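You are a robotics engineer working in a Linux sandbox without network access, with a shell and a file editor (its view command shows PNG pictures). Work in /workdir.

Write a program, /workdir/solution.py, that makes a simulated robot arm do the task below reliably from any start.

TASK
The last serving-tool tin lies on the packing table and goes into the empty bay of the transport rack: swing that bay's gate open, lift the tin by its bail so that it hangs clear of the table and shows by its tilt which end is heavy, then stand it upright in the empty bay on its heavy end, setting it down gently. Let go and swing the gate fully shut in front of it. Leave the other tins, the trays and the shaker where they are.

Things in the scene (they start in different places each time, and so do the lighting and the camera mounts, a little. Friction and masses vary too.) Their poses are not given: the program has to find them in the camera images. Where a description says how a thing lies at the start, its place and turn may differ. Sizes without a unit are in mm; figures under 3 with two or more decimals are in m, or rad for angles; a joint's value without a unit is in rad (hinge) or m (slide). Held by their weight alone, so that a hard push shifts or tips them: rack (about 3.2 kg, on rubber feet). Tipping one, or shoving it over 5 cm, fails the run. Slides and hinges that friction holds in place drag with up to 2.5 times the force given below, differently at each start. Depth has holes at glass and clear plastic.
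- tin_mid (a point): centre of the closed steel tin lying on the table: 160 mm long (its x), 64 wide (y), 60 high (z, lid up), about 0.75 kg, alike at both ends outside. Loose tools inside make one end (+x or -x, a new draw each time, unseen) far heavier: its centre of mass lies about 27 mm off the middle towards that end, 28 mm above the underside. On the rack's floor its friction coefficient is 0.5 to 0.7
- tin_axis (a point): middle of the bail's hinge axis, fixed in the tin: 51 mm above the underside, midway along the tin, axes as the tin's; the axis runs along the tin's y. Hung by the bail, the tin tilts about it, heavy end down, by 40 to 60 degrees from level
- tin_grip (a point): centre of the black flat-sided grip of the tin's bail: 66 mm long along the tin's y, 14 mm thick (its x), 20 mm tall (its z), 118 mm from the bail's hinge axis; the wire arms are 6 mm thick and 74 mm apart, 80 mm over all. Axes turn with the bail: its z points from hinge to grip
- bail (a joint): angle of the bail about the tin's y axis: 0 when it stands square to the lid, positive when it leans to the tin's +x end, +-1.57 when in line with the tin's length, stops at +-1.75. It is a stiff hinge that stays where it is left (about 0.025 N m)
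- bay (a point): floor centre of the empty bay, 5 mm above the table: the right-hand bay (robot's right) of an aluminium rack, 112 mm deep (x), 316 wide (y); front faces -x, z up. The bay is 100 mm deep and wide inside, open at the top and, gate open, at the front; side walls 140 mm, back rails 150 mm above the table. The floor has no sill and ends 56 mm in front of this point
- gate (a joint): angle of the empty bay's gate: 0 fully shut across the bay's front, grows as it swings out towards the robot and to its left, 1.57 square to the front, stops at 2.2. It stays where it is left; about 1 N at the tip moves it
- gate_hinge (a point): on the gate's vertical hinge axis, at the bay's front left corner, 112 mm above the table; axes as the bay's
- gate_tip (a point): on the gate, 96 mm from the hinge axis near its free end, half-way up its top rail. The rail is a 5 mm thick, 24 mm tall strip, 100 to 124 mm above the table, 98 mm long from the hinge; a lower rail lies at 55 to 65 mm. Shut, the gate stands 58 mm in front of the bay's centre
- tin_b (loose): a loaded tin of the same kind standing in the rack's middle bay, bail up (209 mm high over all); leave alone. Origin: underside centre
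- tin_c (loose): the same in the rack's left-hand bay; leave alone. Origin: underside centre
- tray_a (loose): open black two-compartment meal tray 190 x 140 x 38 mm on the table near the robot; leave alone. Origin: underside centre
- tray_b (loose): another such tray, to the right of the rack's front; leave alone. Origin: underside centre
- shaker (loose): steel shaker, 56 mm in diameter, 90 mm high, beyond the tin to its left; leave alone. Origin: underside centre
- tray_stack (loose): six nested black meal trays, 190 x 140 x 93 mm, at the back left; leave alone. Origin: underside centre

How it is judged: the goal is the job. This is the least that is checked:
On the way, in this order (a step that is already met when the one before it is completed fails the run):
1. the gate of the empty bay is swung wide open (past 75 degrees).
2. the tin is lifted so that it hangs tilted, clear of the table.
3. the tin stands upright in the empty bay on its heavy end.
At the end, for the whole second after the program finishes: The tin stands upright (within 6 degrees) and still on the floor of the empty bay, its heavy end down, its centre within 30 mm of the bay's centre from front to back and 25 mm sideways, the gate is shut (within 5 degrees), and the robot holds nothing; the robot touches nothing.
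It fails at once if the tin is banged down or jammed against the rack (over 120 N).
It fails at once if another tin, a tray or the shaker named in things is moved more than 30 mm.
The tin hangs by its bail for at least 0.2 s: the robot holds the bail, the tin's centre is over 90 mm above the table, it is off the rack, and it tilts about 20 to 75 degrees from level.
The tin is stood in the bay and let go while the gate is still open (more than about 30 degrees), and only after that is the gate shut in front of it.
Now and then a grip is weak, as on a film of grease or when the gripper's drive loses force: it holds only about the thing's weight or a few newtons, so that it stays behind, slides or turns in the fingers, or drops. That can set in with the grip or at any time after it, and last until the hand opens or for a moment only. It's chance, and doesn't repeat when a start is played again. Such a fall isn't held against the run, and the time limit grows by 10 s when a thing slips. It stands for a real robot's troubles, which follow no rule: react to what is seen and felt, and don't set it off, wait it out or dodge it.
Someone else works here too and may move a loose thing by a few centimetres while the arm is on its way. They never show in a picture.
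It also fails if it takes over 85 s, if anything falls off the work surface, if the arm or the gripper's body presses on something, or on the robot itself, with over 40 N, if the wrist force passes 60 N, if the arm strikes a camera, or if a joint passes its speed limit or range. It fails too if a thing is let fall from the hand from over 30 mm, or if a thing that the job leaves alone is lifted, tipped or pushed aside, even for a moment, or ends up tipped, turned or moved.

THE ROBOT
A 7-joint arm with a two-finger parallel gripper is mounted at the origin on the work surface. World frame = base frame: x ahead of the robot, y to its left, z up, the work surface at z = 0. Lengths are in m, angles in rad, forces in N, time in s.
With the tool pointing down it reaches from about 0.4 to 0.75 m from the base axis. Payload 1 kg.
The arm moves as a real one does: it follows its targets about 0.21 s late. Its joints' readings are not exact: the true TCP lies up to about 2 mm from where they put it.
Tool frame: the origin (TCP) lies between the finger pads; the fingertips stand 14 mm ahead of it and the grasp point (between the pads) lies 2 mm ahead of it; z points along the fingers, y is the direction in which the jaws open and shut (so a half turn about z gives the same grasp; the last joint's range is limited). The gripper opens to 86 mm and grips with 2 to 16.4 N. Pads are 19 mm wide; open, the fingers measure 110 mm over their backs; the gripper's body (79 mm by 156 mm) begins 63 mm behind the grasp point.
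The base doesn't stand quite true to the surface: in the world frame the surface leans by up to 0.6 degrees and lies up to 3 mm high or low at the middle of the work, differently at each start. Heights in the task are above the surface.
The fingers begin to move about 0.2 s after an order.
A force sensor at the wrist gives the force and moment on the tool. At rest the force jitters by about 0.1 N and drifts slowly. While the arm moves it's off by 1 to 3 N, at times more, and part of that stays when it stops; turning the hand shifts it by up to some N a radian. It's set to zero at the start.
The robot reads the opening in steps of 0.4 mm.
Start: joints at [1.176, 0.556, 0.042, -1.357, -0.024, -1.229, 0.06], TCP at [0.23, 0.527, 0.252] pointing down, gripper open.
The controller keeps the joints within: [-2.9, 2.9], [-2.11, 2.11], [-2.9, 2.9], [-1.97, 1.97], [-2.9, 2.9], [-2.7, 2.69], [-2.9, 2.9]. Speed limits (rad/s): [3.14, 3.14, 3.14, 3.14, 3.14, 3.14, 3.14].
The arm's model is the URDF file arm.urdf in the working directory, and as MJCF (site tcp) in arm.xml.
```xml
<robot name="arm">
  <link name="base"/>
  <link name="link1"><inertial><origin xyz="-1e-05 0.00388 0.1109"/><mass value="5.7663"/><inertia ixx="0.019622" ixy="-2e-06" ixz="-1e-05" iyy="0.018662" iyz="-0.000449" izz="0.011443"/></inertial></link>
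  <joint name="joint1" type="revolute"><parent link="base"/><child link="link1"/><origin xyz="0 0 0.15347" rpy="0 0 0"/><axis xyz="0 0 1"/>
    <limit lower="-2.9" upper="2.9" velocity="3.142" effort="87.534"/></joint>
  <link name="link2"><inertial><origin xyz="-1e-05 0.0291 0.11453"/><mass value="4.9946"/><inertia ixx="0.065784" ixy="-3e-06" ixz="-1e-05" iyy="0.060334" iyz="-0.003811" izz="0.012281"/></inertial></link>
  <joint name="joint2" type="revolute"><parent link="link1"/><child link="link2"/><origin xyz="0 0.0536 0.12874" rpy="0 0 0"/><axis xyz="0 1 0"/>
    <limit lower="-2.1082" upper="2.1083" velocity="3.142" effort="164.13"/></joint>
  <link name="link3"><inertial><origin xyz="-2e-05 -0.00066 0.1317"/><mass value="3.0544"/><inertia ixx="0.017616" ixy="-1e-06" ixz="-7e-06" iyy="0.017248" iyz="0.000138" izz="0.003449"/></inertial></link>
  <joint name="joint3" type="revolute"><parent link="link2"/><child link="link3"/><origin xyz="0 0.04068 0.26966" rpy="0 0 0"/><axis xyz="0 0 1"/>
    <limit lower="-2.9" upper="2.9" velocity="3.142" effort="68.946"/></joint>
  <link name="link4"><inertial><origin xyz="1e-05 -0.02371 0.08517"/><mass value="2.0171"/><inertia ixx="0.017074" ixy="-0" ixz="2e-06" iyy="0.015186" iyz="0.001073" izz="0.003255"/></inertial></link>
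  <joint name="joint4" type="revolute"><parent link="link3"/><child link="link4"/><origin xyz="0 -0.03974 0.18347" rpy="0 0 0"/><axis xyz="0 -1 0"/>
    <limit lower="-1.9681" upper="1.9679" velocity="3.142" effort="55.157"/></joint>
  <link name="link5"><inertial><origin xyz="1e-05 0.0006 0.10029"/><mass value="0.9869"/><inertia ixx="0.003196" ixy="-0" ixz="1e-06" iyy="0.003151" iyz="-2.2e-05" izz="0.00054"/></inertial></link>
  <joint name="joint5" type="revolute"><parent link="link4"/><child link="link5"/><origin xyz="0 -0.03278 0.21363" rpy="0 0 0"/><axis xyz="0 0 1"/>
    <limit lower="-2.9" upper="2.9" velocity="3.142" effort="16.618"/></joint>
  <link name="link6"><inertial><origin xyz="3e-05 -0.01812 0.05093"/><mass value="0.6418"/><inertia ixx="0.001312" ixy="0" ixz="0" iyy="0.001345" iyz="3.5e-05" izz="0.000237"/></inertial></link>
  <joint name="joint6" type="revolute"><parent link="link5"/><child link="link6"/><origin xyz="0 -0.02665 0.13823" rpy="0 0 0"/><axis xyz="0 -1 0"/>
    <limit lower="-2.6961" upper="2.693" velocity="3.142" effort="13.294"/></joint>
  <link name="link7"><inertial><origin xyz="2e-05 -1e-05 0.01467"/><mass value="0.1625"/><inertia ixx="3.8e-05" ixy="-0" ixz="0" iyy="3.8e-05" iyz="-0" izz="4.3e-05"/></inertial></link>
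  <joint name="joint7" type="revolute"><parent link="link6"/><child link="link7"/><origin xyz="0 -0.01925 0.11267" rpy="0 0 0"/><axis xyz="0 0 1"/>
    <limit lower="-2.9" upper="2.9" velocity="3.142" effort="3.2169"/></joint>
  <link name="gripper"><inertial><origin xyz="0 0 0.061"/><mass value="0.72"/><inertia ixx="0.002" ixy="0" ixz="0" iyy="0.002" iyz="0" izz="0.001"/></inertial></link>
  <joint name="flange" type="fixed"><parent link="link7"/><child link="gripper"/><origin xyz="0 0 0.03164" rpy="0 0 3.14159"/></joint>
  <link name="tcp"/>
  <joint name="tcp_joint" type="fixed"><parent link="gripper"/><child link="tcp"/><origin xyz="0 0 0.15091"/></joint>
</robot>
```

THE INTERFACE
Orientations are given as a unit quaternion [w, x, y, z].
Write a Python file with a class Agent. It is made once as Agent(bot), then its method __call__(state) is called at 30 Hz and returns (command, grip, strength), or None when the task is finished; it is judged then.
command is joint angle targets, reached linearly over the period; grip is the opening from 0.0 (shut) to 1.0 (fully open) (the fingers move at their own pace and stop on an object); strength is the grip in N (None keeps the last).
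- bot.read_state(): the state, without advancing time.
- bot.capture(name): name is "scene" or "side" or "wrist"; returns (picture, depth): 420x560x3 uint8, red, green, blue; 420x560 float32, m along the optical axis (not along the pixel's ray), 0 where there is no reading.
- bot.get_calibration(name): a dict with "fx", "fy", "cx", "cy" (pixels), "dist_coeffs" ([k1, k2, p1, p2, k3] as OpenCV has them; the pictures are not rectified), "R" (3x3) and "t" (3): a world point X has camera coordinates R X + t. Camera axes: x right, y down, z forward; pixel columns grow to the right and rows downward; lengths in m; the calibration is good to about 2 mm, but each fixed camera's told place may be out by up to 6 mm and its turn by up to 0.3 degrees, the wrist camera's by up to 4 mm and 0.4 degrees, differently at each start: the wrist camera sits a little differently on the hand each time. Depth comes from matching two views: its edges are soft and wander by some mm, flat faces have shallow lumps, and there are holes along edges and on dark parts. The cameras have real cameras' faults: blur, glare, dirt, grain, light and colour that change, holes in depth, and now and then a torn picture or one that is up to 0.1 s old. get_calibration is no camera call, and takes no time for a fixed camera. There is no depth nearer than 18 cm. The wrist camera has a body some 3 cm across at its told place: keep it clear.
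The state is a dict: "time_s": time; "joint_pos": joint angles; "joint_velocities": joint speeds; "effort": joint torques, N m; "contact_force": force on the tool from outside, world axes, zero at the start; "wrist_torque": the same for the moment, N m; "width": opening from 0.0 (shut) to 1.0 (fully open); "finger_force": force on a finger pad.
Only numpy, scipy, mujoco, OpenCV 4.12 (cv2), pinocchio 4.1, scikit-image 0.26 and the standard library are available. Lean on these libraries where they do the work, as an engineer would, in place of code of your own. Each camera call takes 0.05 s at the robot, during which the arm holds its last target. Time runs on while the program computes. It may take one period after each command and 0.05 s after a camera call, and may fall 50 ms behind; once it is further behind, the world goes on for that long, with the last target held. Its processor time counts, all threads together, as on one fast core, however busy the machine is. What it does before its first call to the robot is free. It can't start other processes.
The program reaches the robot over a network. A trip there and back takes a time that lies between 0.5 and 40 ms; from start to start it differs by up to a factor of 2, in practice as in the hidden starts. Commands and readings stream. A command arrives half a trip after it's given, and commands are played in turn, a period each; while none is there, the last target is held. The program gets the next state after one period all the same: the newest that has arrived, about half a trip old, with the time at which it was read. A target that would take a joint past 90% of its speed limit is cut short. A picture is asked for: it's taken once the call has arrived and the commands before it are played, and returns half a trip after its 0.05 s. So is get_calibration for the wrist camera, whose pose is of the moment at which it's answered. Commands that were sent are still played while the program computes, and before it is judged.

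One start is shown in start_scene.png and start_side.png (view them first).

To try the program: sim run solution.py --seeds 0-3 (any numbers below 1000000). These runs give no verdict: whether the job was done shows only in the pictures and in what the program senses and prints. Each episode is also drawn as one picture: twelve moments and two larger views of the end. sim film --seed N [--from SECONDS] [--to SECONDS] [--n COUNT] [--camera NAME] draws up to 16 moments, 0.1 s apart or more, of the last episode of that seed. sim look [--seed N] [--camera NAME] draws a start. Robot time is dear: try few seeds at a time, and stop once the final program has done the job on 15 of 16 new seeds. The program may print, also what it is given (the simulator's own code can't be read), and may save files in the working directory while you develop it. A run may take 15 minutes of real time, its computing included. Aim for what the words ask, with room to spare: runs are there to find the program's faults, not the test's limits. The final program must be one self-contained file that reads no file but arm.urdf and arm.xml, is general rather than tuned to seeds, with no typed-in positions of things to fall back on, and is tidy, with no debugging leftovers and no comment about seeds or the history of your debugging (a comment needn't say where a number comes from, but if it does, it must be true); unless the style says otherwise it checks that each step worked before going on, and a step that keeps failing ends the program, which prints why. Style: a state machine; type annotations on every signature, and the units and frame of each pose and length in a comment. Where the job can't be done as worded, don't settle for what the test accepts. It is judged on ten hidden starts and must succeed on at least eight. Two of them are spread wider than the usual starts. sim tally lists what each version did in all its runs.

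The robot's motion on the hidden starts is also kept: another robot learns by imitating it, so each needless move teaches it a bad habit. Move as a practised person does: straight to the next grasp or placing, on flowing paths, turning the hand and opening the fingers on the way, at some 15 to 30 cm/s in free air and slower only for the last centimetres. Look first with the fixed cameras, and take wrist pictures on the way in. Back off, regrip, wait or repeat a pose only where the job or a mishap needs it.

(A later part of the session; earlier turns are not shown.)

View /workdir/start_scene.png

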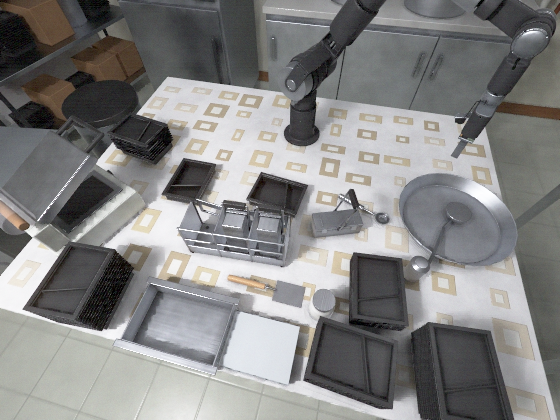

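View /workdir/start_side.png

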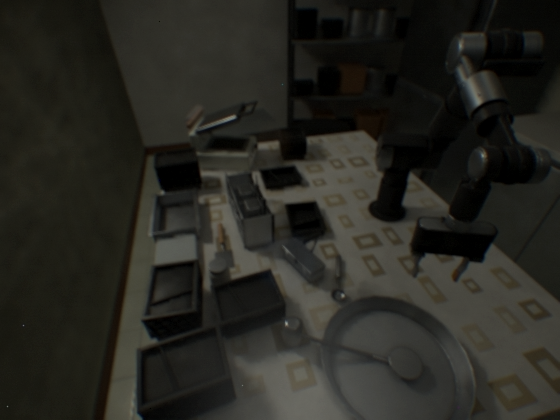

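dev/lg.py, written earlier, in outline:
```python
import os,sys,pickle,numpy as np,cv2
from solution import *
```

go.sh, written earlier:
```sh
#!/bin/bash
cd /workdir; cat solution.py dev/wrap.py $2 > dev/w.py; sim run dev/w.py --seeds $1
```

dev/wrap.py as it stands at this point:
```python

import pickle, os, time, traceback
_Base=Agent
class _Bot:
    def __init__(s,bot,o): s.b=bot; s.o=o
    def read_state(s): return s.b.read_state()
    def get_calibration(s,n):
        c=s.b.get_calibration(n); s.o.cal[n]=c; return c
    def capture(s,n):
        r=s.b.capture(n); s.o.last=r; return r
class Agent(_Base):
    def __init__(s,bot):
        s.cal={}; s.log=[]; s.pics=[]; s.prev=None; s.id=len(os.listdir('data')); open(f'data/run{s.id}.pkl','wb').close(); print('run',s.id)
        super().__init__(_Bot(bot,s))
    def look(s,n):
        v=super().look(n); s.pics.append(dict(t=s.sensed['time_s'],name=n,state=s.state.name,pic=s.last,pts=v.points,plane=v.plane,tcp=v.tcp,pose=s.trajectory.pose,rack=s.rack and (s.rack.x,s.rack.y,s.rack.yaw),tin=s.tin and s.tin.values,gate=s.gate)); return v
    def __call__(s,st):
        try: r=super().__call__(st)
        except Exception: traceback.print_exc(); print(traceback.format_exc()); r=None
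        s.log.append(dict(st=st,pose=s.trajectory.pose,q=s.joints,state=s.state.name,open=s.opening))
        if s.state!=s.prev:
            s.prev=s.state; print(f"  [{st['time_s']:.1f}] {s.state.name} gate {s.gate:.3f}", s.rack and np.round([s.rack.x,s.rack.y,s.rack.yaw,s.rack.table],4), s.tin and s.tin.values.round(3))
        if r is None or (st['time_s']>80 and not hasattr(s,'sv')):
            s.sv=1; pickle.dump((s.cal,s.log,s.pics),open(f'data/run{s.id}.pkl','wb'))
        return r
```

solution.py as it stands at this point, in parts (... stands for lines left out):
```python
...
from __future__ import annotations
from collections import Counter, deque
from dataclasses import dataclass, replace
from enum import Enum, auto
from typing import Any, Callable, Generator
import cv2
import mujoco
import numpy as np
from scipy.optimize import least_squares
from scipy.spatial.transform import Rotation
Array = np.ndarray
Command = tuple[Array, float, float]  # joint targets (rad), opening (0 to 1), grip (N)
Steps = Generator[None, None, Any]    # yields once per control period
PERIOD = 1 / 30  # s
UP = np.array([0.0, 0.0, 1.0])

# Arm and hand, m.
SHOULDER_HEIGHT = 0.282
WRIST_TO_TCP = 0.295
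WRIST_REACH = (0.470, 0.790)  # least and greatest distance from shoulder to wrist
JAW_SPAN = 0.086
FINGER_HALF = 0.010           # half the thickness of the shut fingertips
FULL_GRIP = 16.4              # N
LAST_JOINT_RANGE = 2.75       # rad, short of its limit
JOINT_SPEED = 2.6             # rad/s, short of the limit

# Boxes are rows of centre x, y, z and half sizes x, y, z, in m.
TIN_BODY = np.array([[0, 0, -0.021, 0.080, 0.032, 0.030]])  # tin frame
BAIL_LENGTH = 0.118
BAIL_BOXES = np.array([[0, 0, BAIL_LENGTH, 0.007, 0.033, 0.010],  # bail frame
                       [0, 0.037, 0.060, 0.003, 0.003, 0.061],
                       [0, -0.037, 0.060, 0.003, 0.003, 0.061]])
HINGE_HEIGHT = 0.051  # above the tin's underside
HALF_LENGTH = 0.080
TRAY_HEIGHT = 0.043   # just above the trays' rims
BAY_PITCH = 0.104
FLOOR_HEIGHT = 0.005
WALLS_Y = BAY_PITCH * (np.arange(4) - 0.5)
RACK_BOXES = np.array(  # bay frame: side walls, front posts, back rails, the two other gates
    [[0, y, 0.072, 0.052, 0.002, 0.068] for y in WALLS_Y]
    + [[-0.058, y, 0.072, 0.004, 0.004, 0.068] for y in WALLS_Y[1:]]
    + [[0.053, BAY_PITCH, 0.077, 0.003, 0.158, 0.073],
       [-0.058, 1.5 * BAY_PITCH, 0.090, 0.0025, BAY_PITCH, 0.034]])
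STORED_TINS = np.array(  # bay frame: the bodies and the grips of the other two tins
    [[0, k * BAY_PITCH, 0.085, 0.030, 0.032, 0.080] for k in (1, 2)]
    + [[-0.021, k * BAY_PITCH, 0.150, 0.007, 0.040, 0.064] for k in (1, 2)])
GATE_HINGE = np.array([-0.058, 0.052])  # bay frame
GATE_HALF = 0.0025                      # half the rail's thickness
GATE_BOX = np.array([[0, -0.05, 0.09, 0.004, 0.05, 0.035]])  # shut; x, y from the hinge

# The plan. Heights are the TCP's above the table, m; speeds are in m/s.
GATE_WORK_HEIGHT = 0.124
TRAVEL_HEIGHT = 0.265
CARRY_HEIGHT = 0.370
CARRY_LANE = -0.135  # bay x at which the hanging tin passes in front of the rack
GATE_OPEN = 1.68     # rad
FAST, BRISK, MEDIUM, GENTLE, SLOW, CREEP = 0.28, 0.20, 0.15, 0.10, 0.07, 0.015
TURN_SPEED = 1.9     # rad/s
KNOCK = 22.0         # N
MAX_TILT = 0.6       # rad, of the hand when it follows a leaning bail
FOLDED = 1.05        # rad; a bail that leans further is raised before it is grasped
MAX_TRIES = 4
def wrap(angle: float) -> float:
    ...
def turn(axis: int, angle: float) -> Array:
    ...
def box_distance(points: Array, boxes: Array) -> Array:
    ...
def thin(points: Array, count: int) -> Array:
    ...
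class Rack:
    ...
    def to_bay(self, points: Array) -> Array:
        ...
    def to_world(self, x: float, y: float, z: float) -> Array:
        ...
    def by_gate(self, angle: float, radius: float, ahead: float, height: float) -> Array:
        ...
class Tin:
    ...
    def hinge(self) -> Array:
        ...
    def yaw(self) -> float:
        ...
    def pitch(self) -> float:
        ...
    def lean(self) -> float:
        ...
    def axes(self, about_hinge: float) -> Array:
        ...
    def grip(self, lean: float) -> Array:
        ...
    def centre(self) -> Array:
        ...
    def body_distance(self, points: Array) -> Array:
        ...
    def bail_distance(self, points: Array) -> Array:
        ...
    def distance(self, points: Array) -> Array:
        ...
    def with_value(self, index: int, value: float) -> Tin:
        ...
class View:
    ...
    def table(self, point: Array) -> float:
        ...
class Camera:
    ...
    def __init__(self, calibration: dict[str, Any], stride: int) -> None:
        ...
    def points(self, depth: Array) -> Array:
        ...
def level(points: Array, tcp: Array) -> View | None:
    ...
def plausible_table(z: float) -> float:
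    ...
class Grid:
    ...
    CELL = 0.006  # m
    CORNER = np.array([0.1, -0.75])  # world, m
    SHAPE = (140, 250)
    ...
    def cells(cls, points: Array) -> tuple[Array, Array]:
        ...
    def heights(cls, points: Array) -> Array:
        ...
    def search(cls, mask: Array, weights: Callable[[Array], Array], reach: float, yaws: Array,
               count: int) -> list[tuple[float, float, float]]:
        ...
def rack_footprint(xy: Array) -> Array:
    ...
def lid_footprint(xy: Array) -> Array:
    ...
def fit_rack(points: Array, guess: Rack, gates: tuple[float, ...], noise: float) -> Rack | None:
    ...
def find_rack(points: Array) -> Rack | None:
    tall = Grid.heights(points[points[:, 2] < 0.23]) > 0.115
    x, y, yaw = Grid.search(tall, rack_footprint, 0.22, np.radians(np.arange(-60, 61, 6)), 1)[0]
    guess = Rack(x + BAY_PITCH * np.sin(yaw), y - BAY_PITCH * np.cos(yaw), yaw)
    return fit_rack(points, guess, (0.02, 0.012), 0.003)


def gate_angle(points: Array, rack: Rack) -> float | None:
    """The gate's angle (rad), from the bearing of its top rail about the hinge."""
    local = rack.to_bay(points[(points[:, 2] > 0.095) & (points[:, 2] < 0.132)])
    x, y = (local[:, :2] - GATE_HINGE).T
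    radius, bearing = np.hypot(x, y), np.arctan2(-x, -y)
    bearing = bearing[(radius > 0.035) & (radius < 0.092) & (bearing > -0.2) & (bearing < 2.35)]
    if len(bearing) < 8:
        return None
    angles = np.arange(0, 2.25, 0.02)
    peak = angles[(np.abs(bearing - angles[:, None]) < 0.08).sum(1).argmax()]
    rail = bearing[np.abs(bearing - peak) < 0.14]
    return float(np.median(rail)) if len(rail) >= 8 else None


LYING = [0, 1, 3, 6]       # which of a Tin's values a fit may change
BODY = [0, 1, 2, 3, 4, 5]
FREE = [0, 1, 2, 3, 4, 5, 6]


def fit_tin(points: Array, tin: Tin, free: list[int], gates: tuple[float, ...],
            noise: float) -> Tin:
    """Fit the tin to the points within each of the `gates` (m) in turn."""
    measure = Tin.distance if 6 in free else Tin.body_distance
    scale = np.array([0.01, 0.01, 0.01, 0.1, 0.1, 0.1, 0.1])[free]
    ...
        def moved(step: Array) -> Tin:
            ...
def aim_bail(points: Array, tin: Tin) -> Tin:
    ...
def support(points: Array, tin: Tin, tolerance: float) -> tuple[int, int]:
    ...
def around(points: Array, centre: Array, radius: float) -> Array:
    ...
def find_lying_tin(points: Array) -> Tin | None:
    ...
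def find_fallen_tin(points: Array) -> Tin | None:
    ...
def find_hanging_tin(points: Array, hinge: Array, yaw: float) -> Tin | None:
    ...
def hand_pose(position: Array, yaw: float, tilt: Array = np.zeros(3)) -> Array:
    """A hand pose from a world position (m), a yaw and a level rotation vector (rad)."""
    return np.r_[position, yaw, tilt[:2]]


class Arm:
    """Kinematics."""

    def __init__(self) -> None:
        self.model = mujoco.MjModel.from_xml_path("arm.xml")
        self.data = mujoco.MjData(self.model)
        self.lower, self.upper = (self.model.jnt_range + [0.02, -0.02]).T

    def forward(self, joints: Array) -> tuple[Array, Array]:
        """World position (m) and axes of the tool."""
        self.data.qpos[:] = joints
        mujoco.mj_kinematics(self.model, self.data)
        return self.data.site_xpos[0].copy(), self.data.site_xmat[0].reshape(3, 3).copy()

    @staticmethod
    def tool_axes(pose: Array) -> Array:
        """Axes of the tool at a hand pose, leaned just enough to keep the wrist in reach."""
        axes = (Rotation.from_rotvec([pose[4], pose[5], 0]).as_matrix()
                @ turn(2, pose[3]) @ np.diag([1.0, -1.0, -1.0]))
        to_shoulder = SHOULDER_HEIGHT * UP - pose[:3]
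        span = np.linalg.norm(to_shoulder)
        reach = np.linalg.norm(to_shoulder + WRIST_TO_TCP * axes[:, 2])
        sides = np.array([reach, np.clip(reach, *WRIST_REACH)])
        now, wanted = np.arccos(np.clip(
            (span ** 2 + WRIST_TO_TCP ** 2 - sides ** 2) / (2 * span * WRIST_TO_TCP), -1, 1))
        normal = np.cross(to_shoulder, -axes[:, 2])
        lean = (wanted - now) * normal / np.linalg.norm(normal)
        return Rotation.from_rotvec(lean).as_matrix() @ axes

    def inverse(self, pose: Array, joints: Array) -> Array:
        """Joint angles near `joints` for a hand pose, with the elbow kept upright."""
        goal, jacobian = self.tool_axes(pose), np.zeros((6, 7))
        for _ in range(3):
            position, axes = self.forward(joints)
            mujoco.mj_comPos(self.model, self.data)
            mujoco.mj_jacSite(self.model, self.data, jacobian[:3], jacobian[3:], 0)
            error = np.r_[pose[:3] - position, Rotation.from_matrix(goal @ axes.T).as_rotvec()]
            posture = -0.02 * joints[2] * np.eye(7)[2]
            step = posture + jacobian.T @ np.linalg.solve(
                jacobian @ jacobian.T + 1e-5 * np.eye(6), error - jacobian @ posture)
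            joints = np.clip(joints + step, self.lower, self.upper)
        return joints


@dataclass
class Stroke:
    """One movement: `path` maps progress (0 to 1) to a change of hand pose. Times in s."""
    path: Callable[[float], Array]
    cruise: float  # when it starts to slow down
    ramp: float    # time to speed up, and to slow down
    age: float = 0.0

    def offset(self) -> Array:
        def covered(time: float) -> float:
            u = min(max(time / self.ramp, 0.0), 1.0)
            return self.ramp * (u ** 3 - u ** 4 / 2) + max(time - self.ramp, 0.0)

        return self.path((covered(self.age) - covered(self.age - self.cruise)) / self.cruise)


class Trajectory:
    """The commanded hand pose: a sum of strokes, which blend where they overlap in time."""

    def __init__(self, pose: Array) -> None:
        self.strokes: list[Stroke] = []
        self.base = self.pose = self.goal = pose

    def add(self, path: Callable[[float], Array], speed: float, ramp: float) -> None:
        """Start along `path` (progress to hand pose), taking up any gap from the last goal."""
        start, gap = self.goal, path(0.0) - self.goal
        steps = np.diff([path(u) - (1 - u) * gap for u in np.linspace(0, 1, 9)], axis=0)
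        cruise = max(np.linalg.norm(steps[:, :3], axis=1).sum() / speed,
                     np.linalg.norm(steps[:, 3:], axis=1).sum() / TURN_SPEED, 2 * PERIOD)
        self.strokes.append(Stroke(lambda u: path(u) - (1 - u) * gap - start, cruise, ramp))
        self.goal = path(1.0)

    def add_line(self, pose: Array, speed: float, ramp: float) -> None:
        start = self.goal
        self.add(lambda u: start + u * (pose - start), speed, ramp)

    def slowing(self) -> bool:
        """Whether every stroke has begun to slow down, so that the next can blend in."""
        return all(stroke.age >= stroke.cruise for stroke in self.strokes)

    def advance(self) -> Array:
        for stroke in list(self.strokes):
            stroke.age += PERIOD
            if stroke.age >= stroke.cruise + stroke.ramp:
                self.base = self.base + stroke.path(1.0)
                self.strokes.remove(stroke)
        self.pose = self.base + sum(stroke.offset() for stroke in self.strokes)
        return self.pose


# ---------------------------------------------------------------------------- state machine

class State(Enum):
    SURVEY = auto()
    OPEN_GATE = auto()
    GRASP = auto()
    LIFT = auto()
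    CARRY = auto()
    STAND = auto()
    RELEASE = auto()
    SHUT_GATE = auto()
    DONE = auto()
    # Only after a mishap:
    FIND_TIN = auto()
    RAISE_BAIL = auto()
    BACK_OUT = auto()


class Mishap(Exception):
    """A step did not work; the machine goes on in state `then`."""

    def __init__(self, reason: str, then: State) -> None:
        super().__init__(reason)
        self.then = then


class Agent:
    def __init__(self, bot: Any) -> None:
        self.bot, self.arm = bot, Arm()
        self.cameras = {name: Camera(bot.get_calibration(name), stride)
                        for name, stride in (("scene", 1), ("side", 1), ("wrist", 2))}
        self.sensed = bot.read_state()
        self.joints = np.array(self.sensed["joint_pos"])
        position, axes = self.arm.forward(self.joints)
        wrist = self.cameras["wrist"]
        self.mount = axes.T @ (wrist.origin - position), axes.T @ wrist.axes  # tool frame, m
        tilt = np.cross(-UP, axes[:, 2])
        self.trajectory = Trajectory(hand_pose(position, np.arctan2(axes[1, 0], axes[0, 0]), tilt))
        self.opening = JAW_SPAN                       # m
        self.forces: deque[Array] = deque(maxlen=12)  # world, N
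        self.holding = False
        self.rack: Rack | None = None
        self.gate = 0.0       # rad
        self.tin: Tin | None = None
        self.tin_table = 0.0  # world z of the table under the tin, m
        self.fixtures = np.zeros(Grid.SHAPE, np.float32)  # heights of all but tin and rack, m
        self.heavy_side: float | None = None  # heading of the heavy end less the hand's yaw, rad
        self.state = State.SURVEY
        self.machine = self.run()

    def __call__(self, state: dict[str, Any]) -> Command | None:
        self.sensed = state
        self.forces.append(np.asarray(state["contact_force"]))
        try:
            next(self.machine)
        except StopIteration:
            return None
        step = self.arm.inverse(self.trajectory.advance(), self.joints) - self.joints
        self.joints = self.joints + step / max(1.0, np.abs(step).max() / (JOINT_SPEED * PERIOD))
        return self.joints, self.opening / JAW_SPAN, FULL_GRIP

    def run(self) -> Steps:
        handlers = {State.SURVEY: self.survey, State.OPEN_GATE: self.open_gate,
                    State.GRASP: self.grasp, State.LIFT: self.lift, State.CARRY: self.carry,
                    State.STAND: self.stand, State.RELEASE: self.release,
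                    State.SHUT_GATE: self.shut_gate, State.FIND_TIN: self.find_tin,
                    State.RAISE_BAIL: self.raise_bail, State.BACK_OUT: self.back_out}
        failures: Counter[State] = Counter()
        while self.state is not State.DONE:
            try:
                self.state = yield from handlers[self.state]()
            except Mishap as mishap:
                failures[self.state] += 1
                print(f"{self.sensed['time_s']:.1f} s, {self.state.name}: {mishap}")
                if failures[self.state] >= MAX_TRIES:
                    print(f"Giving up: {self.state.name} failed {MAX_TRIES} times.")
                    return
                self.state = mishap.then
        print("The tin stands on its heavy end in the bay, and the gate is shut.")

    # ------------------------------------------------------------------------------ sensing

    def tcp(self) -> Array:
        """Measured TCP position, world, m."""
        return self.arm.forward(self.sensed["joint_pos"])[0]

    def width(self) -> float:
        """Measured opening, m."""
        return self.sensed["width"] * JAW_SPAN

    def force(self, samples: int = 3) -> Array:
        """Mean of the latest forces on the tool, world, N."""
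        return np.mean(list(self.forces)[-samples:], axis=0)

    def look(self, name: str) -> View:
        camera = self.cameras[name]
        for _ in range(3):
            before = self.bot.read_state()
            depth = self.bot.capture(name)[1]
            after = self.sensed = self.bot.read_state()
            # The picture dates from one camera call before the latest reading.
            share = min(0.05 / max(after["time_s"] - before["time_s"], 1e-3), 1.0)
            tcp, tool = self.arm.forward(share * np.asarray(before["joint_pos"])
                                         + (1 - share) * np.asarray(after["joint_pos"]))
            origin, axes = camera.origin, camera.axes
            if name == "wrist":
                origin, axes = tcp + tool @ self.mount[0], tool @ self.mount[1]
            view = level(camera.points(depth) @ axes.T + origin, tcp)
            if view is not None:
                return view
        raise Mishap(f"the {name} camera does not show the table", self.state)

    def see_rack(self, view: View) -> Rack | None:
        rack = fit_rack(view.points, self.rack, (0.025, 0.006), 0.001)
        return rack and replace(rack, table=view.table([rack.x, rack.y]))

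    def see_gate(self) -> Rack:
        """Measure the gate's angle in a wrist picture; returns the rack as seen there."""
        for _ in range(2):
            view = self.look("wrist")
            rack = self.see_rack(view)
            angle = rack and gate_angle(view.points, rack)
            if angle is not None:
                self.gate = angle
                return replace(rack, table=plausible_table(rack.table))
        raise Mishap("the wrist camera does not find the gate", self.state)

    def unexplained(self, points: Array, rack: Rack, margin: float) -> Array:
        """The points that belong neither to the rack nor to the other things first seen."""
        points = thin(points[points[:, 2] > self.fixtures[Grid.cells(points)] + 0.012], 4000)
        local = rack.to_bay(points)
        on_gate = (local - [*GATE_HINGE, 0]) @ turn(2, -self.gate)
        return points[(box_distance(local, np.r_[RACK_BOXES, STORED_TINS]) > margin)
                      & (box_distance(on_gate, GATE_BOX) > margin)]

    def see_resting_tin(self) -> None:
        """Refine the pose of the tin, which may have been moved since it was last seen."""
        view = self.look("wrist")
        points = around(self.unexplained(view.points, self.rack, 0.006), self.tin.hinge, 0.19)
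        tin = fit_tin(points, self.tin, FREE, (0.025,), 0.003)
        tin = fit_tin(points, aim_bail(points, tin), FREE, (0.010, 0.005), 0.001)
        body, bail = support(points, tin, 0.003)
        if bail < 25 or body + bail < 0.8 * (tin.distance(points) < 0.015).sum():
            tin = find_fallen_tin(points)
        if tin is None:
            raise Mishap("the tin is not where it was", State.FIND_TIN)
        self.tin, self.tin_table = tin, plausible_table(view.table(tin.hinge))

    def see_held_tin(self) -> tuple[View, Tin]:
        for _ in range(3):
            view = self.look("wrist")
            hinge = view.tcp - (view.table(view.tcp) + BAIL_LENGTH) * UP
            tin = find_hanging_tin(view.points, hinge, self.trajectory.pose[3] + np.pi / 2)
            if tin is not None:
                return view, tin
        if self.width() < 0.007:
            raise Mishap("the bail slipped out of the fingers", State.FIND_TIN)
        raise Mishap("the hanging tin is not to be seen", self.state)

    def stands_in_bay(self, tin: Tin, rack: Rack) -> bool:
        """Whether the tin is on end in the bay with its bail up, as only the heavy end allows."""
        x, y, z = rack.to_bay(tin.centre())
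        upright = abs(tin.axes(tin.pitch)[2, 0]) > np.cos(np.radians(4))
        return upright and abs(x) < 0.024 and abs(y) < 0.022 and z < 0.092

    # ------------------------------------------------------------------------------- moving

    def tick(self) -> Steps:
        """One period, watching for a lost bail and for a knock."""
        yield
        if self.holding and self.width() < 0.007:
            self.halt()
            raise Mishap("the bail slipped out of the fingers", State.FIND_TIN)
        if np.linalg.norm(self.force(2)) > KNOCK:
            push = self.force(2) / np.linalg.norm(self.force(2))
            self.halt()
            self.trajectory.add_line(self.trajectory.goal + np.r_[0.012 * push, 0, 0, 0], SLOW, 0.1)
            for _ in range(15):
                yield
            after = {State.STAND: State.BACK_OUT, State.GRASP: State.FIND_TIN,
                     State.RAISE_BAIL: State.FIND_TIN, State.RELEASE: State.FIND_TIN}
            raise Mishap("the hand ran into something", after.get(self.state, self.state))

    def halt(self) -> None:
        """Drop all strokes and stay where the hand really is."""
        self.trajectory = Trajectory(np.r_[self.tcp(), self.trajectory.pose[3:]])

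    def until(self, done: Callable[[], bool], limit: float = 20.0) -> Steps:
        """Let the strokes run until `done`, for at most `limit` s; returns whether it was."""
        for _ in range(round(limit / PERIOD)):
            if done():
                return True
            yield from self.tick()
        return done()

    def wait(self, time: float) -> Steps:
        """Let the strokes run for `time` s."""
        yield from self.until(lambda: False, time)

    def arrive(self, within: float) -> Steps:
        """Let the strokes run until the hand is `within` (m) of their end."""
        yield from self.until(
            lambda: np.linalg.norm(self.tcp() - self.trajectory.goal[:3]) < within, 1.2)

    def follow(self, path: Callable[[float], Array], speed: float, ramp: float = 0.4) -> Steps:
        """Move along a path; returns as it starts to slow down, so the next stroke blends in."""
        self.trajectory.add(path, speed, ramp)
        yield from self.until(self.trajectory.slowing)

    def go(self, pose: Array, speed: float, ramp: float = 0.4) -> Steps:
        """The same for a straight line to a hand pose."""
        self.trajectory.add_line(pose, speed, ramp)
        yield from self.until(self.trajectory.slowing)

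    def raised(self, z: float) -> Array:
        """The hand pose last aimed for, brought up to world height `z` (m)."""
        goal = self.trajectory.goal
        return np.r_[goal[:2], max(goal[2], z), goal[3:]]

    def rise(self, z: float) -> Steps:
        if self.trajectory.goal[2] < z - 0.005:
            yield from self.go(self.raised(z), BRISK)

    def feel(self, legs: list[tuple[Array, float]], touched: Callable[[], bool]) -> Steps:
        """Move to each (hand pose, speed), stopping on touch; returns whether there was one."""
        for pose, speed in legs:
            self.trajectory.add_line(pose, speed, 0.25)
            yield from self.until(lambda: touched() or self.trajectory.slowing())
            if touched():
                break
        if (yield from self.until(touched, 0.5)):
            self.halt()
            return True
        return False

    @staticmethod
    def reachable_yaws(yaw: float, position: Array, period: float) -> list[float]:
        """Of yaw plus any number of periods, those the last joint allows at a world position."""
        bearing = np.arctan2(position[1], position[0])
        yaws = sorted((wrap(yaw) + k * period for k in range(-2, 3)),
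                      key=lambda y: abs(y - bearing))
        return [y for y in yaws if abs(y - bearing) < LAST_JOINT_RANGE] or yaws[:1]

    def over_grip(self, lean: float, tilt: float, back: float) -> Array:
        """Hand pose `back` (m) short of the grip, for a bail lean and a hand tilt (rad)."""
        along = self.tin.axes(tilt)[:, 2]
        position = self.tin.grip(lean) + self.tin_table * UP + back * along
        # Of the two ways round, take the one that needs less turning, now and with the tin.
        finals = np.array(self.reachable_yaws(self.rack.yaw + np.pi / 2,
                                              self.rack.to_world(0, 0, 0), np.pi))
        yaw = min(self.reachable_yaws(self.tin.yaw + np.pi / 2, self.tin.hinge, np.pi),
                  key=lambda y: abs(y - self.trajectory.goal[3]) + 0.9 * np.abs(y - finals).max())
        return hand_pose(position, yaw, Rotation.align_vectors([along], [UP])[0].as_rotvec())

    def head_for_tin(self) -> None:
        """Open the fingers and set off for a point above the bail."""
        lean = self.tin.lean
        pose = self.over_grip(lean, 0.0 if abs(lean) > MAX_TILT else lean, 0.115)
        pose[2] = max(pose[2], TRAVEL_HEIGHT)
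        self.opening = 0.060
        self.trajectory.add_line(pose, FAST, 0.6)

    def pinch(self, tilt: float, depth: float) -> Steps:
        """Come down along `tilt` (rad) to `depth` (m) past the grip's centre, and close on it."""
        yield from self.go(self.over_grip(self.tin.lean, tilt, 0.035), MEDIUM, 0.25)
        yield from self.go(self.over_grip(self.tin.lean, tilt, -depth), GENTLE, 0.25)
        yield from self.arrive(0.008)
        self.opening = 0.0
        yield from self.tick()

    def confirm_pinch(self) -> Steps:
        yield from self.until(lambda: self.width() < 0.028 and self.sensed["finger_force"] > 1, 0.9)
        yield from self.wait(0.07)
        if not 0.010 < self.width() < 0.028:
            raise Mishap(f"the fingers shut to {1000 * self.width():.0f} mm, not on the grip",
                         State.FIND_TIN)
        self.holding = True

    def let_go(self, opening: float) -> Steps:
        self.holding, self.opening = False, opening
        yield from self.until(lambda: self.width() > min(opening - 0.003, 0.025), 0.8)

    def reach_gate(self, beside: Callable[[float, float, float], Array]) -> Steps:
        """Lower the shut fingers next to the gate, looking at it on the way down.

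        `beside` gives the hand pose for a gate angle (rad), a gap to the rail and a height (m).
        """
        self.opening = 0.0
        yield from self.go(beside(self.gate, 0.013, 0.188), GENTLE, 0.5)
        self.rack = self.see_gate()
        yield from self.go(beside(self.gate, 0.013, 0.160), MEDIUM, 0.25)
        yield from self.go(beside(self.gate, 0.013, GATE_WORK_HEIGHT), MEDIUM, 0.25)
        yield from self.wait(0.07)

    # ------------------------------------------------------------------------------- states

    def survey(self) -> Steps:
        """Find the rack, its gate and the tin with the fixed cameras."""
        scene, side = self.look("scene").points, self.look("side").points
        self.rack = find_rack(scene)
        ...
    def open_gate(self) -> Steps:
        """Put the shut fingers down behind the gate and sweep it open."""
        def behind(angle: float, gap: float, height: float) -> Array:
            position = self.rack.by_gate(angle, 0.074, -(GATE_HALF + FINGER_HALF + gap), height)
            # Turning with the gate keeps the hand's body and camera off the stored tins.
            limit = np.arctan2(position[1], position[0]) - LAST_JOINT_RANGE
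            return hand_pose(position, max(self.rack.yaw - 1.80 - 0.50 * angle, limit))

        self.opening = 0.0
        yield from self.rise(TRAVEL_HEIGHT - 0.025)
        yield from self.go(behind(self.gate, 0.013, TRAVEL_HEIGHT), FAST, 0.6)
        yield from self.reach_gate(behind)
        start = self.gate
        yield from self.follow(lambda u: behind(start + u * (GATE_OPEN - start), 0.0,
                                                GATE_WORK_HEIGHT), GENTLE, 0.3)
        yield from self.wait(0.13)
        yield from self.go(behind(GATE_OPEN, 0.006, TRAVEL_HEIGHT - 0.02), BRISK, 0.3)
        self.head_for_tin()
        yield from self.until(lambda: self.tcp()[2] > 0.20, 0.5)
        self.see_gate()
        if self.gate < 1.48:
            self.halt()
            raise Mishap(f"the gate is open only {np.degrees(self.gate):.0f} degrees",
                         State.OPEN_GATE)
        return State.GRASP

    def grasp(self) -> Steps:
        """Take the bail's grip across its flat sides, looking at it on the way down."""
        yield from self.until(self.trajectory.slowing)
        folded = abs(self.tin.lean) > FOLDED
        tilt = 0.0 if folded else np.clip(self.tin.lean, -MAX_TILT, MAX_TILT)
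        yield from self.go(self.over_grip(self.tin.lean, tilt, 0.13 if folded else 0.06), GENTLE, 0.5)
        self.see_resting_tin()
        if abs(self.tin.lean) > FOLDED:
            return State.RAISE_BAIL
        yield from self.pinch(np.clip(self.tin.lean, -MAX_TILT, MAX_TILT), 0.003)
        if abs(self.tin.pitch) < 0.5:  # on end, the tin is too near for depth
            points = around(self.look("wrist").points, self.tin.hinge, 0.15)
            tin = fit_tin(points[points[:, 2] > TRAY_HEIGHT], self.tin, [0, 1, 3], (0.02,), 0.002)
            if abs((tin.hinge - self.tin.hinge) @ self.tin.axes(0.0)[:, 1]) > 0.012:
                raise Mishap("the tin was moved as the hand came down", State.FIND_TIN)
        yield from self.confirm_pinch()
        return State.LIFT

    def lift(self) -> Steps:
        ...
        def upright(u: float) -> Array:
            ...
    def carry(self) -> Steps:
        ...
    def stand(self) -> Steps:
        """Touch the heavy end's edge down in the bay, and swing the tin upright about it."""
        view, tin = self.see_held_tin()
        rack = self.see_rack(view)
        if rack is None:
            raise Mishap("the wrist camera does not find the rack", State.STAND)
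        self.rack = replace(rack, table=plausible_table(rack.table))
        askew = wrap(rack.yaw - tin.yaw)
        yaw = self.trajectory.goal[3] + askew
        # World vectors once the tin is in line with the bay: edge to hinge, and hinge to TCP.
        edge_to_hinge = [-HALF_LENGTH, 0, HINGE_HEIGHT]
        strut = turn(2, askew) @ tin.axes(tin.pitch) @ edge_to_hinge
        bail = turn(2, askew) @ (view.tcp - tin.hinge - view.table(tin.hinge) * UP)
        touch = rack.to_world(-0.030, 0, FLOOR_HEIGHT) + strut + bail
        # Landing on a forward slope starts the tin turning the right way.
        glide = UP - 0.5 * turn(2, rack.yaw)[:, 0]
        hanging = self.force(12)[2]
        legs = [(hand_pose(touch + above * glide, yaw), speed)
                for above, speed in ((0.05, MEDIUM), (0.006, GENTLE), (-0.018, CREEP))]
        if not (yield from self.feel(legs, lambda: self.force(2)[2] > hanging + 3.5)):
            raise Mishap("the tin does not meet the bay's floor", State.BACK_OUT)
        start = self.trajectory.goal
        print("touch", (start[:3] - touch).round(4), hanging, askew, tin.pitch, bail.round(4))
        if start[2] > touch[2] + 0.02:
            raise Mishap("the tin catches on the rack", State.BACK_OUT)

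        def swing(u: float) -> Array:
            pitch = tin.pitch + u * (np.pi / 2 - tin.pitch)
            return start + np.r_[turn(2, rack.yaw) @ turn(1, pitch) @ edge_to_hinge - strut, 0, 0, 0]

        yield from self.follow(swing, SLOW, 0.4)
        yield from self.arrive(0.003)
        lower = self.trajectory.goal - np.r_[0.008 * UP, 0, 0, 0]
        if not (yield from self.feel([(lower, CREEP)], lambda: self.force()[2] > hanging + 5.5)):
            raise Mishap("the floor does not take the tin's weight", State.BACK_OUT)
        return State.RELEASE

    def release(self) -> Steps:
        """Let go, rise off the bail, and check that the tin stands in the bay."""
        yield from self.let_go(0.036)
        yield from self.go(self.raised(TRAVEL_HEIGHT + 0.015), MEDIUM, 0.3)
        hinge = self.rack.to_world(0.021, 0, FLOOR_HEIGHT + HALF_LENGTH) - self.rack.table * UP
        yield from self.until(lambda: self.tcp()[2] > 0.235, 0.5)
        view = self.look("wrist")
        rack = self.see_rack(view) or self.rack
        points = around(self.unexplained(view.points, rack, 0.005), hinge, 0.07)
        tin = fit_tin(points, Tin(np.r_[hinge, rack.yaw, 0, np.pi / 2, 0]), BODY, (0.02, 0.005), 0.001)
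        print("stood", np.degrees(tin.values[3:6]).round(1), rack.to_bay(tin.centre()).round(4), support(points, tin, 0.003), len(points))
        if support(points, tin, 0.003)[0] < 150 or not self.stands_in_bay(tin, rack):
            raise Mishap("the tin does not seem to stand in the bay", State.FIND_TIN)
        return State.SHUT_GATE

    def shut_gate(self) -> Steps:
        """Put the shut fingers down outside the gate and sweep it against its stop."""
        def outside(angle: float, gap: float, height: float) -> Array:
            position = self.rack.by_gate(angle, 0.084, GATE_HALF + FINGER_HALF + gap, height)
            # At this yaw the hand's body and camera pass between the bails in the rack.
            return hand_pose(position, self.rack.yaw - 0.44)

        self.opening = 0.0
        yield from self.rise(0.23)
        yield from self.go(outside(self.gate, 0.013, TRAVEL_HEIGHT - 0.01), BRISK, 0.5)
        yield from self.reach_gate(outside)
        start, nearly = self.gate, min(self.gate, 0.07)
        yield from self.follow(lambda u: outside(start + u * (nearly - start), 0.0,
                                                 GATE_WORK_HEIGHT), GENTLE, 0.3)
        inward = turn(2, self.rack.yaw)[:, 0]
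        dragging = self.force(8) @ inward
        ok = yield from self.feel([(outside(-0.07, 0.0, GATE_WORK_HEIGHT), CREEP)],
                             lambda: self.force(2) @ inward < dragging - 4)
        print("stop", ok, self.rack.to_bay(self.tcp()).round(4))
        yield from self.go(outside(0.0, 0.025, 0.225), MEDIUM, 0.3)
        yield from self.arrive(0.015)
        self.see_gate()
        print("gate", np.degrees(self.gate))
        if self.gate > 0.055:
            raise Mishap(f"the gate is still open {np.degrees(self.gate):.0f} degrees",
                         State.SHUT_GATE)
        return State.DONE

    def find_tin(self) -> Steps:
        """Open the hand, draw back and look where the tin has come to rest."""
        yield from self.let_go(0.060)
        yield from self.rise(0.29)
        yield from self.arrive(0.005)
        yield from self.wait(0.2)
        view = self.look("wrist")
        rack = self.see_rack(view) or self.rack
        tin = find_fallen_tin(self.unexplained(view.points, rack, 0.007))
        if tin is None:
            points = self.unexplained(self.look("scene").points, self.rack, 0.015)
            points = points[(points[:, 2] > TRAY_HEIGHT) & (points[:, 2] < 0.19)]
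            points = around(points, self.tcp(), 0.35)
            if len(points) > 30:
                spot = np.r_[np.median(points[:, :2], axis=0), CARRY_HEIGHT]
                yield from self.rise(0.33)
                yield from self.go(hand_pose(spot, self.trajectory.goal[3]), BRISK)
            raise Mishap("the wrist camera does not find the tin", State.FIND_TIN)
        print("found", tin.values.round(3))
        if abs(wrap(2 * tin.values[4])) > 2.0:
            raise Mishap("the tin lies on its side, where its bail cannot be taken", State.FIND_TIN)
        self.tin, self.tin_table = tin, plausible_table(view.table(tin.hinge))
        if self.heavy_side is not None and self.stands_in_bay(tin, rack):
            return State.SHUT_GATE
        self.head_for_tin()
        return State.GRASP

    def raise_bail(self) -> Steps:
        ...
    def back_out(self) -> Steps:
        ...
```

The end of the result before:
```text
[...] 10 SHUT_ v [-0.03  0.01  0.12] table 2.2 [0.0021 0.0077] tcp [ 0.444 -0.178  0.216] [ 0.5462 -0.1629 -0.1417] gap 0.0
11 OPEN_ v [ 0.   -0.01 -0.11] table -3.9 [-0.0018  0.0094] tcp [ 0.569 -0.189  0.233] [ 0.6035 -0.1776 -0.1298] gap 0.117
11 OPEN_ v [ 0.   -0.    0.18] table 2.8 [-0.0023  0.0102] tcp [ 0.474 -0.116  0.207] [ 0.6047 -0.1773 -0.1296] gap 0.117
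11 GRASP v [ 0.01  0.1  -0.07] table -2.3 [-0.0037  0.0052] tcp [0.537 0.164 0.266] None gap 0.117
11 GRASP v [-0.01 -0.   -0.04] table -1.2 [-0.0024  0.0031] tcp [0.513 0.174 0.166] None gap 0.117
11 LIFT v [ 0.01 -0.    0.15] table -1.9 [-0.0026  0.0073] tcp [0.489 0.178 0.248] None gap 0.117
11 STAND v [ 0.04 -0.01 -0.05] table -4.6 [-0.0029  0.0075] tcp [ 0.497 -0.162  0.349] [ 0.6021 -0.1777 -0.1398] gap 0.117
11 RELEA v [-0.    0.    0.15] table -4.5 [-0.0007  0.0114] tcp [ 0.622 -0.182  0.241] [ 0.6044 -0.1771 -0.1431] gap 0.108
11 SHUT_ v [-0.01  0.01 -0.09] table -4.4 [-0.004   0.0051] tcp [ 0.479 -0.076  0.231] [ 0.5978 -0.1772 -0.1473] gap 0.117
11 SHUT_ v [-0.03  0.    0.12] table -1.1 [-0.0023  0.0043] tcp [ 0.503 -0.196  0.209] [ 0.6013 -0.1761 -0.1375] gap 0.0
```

```bash
cd /workdir; cat > dev/ed.py <<'E'
def edit(pairs):
    s=open('/workdir/solution.py').read()
    for a,b in pairs:
        assert s.count(a)==1,(s.count(a),a)
        s=s.replace(a,b)
    open('/workdir/solution.py','w').write(s)
def between(a,b):
    s=open('/workdir/solution.py').read();i=s.index(a);return s[i:s.index(b,i)]
E
cd dev; python - <<'E'
from ed import *
edit([
("np.array([-0.058, 0.052])","np.array([-0.058, 0.050])"),
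("FINGER_HALF = 0.010 ","FINGER_HALF = 0.009 "),
(between("def gate_angle","LYING = "),'''def gate_angle(points: Array, rack: Rack) -> float | None:
    """The gate's angle (rad), from the line of its top rail."""
    local = rack.to_bay(points[(points[:, 2] > 0.098) & (points[:, 2] < 0.130)])
    x, y = (local[:, :2] - GATE_HINGE).T
    radius, bearing = np.hypot(x, y), np.arctan2(-x, -y)
    keep = (radius > 0.020) & (radius < 0.090) & (bearing > -0.25) & (bearing < 2.4)
    radius, bearing = radius[keep], bearing[keep]
    angles = np.arange(0, 2.25, 0.02)
    peak = angles[((np.abs(bearing - angles[:, None]) < 0.08) @ radius).argmax()]
    along, across = radius * np.cos(bearing - peak), radius * np.sin(bearing - peak)
    rail = (np.abs(across) < 0.008) & (along > 0)
    if rail.sum() < 10:
        return None
    # The line may miss the hinge a little, as the rack's fitted place is not exact.
    design = np.r_[np.c_[along[rail], np.ones(rail.sum())], [[0, np.sqrt(0.03 * rail.sum())]]]
    return float(peak + np.linalg.lstsq(design, np.r_[across[rail], 0], rcond=None)[0][0])


'''),
(between("    def see_gate(self)","    def unexplained"),'''    def note_gate(self, view: View, rack: Rack | None) -> bool:
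        """Take the gate's angle from a view, if it shows; returns whether it does."""
        angle = rack and gate_angle(view.points, rack)
        if angle is not None:
            self.gate = angle
        return angle is not None

    def see_gate(self) -> Rack:
        """Measure the gate's angle in a wrist picture; returns the rack as seen there."""
        for _ in range(2):
            view = self.look("wrist")
            rack = self.see_rack(view)
            if self.note_gate(view, rack):
                return replace(rack, table=plausible_table(rack.table))
        raise Mishap("the wrist camera does not find the gate", self.state)

'''),
(between("    def reach_gate(","    # ------------------------------------------------------------------------------- states"),""),
('''        yield from self.reach_gate(behind)
        start = self.gate
''','''        yield from self.go(behind(self.gate, 0.013, 0.188), GENTLE, 0.5)
        self.rack = self.see_gate()
        start = self.gate
        yield from self.go(behind(start, 0.013, 0.160), MEDIUM, 0.25)
        yield from self.go(behind(start, 0.013, GATE_WORK_HEIGHT), MEDIUM, 0.25)
        yield from self.wait(0.07)
'''),
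('''        yield from self.go(outside(self.gate, 0.013, TRAVEL_HEIGHT - 0.01), BRISK, 0.5)
        yield from self.reach_gate(outside)
        start, nearly = self.gate, min(self.gate, 0.07)
''','''        start, nearly = self.gate, min(self.gate, 0.06)
        yield from self.go(outside(start, 0.016, TRAVEL_HEIGHT - 0.01), BRISK, 0.5)
        yield from self.go(outside(start, 0.016, 0.160), BRISK, 0.5)
        yield from self.go(outside(start, 0.016, GATE_WORK_HEIGHT), GENTLE, 0.3)
        yield from self.wait(0.07)
'''),
("outside(-0.07, 0.0,","outside(-0.13, 0.0,"),
("State.RAISE_BAIL: State.FIND_TIN, State.RELEASE: State.FIND_TIN}","State.RAISE_BAIL: State.FIND_TIN, State.RELEASE: State.FIND_TIN,\n                     State.SHUT_GATE: State.FIND_TIN}"),
('''        rack = self.see_rack(view) or self.rack
        points = around(self.unex''','''        rack = self.see_rack(view) or self.rack
        self.note_gate(view, rack)
        points = around(self.unex'''),
('''        rack = self.see_rack(view) or self.rack
        tin = find_fallen''','''        rack = self.see_rack(view) or self.rack
        self.note_gate(view, rack)
        tin = find_fallen'''),
("follow(swing, SLOW, 0.4)","follow(swing, 0.055, 0.4)"),
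("else lean, 0.115)","else lean, 0.125)"),("0.13 if folded else 0.06","0.13 if folded else 0.052"),
])
E
cd ..; cat > dev/t4.py <<'E'
from lg import *
for i in map(int,sys.argv[1:]):
    cal,log,pics=load(i);o=[]
    for p in pics:
        if p['name']=='side' or p['state'] in('GRASP','LIFT'):continue
        r=fit_rack(p['pts'],Rack(*p['rack']),(.025,.006),.001) if p['rack'] else find_rack(p['pts'])
        o.append(f"{p['state'][:4]} {r and gate_angle(p['pts'],r) or 9:.3f}")
    print(i,*o,sep='  ')
E
python dev/t4.py 8 9 10 11; sed -i 's/^import pickle, os, time, traceback/import pickle, os, time, traceback\nnp.set_printoptions(suppress=True,linewidth=200)/' dev/wrap.py; dev/go.sh 4-9 | grep -v -e drawn -e SURVEY -e '\] CARRY' -e '\] RELEASE' -e printed
```

```text
8  SURV 0.075  OPEN 0.062  OPEN 1.698  STAN 9.000  RELE 1.757  SHUT 1.681  SHUT 0.042
9  SURV 0.350  OPEN 0.424  OPEN 1.644  STAN 9.000  RELE 1.641  SHUT 1.629  SHUT -0.021
10  SURV 0.081  OPEN 0.030  OPEN 1.618  STAN 1.658  RELE 1.659  SHUT 1.631  SHUT 0.024
11  SURV 0.070  OPEN 0.037  OPEN 1.684  STAN 9.000  RELE 1.674  SHUT 1.674  SHUT 0.006
seed 4: ran (26.37 s, 0.09 s of it while the program computed)
  peaks (forces smoothed over 0.04 s; joint_speed as a share of its limit): {'wrist_N': 9.72, 'joint_speed': 0.52}
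    run 12
      [0.3] OPEN_GATE gate 0.386 [ 0.6095 -0.1272 -0.1243  0.    ] [ 0.483  0.294  0.051  1.921  0.     0.    -0.295]
      [6.4] GRASP gate 1.613 [ 0.6074 -0.1334 -0.1289 -0.0004] [ 0.483  0.294  0.051  1.921  0.     0.    -0.295]
      [10.3] LIFT gate 1.613 [ 0.6074 -0.1334 -0.1289 -0.0004] [ 0.482  0.298  0.05   1.929  0.001  0.005 -0.304]
      [14.7] STAND gate 1.613 [ 0.6078 -0.1323 -0.126  -0.0008] [ 0.482  0.298  0.05   1.929  0.001  0.005 -0.304]
    touch [-0.0002 -0.     -0.0004] -6.499583502631729 -0.007132010384562459 0.9821824101493871 [-0.0011  0.002   0.1131]
    stood [-9.4 -0.8 90.2] [-0.0016  0.0012  0.084 ] (1269, 94) 1372
      [19.6] SHUT_GATE gate 1.627 [ 0.6078 -0.1323 -0.126  -0.0008] [ 0.482  0.298  0.05   1.929  0.001  0.005 -0.304]
    stop True [-0.0684 -0.034   0.1229]
    gate 0.5593279504767925
    The tin stands on its heavy end in the bay, and the gate is shut.
      [24.9] DONE gate 0.010 [ 0.6078 -0.1323 -0.126  -0.0008] [ 0.482  0.298  0.05   1.929  0.001  0.005 -0.304]
seed 5: ran (24.87 s, 0.11 s of it while the program computed)
  peaks (forces smoothed over 0.04 s; joint_speed as a share of its limit): {'wrist_N': 10.62, 'joint_speed': 0.32}
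    run 13
      [0.3] OPEN_GATE gate 0.003 [ 0.613  -0.0559 -0.0726  0.    ] [0.378 0.277 0.051 2.982 0.    0.    0.172]
      [6.6] GRASP gate 1.605 [ 0.6116 -0.0633 -0.0745 -0.0039] [0.378 0.277 0.051 2.982 0.    0.    0.172]
      [10.0] LIFT gate 1.605 [ 0.6116 -0.0633 -0.0745 -0.0039] [ 0.377  0.272  0.051  2.966  0.002 -0.     0.158]
      [13.8] STAND gate 1.605 [ 0.6119 -0.0638 -0.068  -0.0044] [ 0.377  0.272  0.051  2.966  0.002 -0.     0.158]
    touch [ 0.0006 -0.0001  0.0007] -7.266448376093137 0.0009515281843119894 0.8993735487403077 [-0.0013 -0.0026  0.1146]
    stood [-5.3 -0.1 90.2] [ 0.0027 -0.0008  0.0848] (1192, 182) 1379
      [18.4] SHUT_GATE gate 1.608 [ 0.6119 -0.0638 -0.068  -0.0044] [ 0.377  0.272  0.051  2.966  0.002 -0.     0.158]
    stop True [-0.0729 -0.0337  0.119 ]
    gate -0.03272816393562951
    The tin stands on its heavy end in the bay, and the gate is shut.
      [23.5] DONE gate -0.001 [ 0.6119 -0.0638 -0.068  -0.0044] [ 0.377  0.272  0.051  2.966  0.002 -0.     0.158]
seed 6: ran (27.84 s, 0.25 s of it while the program computed)
  peaks (forces smoothed over 0.04 s; joint_speed as a share of its limit): {'wrist_N': 8.09, 'joint_speed': 0.56}
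    run 15
      [0.5] OPEN_GATE gate 0.374 [ 0.6311 -0.3134 -0.0272  0.    ] [0.48  0.277 0.051 1.2   0.    0.    0.152]
      [7.2] GRASP gate 1.690 [ 0.6263 -0.3158 -0.0397  0.0037] [0.48  0.277 0.051 1.2   0.    0.    0.152]
      [11.5] LIFT gate 1.690 [ 0.6263 -0.3158 -0.0397  0.0037] [0.477 0.274 0.051 1.21  0.    0.002 0.155]
      [16.4] STAND gate 1.690 [ 0.6262 -0.3164 -0.037   0.0034] [0.477 0.274 0.051 1.21  0.    0.002 0.155]
    touch [ 0.0012 -0.0007 -0.0004] -5.738078300974279 0.006731141092747528 0.9857599236017264 [-0.0008  0.0008  0.1091]
    stood [ 0.4  0.  89.8] [-0.0006  0.0002  0.0845] (1038, 12) 1054
      [21.1] SHUT_GATE gate 1.697 [ 0.6262 -0.3164 -0.037   0.0034] [0.477 0.274 0.051 1.21  0.    0.002 0.155]
    stop True [-0.0723 -0.0346  0.1267]
    gate 0.7316865973407917
    The tin stands on its heavy end in the bay, and the gate is shut.
      [26.4] DONE gate 0.013 [ 0.6262 -0.3164 -0.037   0.0034] [0.477 0.274 0.051 1.21  0.    0.002 0.155]
seed 7: ran (26.74 s, 0.32 s of it while the program computed)
  peaks (forces smoothed over 0.04 s; joint_speed as a share of its limit): {'wrist_N': 8.41, 'joint_speed': 0.58}
    run 14
      [0.5] OPEN_GATE gate 0.191 [ 0.631  -0.2454 -0.0864  0.    ] [ 0.398  0.275  0.051  1.347  0.     0.    -0.037]
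      [7.2] GRASP gate 1.668 [ 0.6337 -0.2482 -0.0798 -0.0023] [ 0.398  0.275  0.051  1.347  0.     0.    -0.037]
      [11.1] LIFT gate 1.668 [ 0.6337 -0.2482 -0.0798 -0.0023] [ 0.397  0.274  0.051  1.367 -0.     0.001  0.002]
      [15.6] STAND gate 1.668 [ 0.6358 -0.2506 -0.0802 -0.0022] [ 0.397  0.274  0.051  1.367 -0.     0.001  0.002]
    touch [ 0.0007 -0.0008  0.0016] -7.364351943788839 -0.005806229576572619 0.990553499988706 [ 0.0021 -0.0022  0.1071]
    stood [-3.2  0.2 90.1] [ 0.0023 -0.0022  0.0851] (1174, 16) 1198
      [20.0] SHUT_GATE gate 1.702 [ 0.6358 -0.2506 -0.0802 -0.0022] [ 0.397  0.274  0.051  1.367 -0.     0.001  0.002]
    stop True [-0.0728 -0.0339  0.1212]
    gate 0.8302948398544326
    The tin stands on its heavy end in the bay, and the gate is shut.
      [25.3] DONE gate 0.014 [ 0.6358 -0.2506 -0.0802 -0.0022] [ 0.397  0.274  0.051  1.367 -0.     0.001  0.002]
seed 8: ran (26.0 s, 0.13 s of it while the program computed)
  peaks (forces smoothed over 0.04 s; joint_speed as a share of its limit): {'wrist_N': 8.66, 'joint_speed': 0.4}
    run 16
      [0.3] OPEN_GATE gate 0.234 [ 0.6297 -0.1553  0.0833  0.    ] [0.403 0.26  0.051 2.238 0.    0.    0.106]
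      [6.8] GRASP gate 1.677 [ 0.6275 -0.1535  0.0868 -0.    ] [0.403 0.26  0.051 2.238 0.    0.    0.106]
      [10.6] LIFT gate 1.677 [ 0.6275 -0.1535  0.0868 -0.    ] [0.399 0.259 0.05  2.185 0.004 0.001 0.158]
      [14.9] STAND gate 1.677 [ 0.6261 -0.1531  0.0792  0.0008] [0.399 0.259 0.05  2.185 0.004 0.001 0.158]
    touch [-0.     -0.     -0.0009] -6.910226370160957 -0.012242045851731831 1.0030161359959173 [-0.0041  0.0017  0.1136]
    stood [ 3.6 -0.1 90.2] [0.     0.0012 0.0838] (1240, 11) 1253
      [19.5] SHUT_GATE gate 1.692 [ 0.6261 -0.1531  0.0792  0.0008] [0.399 0.259 0.05  2.185 0.004 0.001 0.158]
    stop True [-0.0735 -0.0352  0.1243]
    gate 0.5742008959354135
    The tin stands on its heavy end in the bay, and the gate is shut.
      [24.6] DONE gate 0.010 [ 0.6261 -0.1531  0.0792  0.0008] [0.399 0.259 0.05  2.185 0.004 0.001 0.158]
seed 9: ran (26.04 s, 0.11 s of it while the program computed)
  peaks (forces smoothed over 0.04 s; joint_speed as a share of its limit): {'wrist_N': 9.61, 'joint_speed': 0.37}
    run 17
      [0.3] OPEN_GATE gate 0.269 [ 0.5702 -0.2074  0.0848  0.    ] [0.385 0.275 0.051 0.087 0.    0.    0.189]
      [6.8] GRASP gate 1.687 [ 0.5713 -0.2134  0.0847 -0.001 ] [0.385 0.275 0.051 0.087 0.    0.    0.189]
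      [10.6] LIFT gate 1.687 [ 0.5713 -0.2134  0.0847 -0.001 ] [ 0.381  0.269  0.051  0.081 -0.004 -0.     0.188]
      [15.2] STAND gate 1.687 [ 0.5715 -0.2195  0.0781 -0.0031] [ 0.381  0.269  0.051  0.081 -0.004 -0.     0.188]
    touch [-0.0011 -0.0005  0.0029] -7.1975547115314304 -0.013843499224453382 1.0030647992322066 [-0.0007 -0.0002  0.1143]
    stood [ 3.4 -0.4 89.9] [-0.0001 -0.0059  0.0849] (1229, 38) 1271
      [19.4] SHUT_GATE gate 1.693 [ 0.5715 -0.2195  0.0781 -0.0031] [ 0.381  0.269  0.051  0.081 -0.004 -0.     0.188]
    stop True [-0.0714 -0.0354  0.1206]
    gate 0.9015136509163074
    The tin stands on its heavy end in the bay, and the gate is shut.
      [24.6] DONE gate 0.016 [ 0.5715 -0.2195  0.0781 -0.0031] [ 0.381  0.269  0.051  0.081 -0.004 -0.     0.188]
6 run
```

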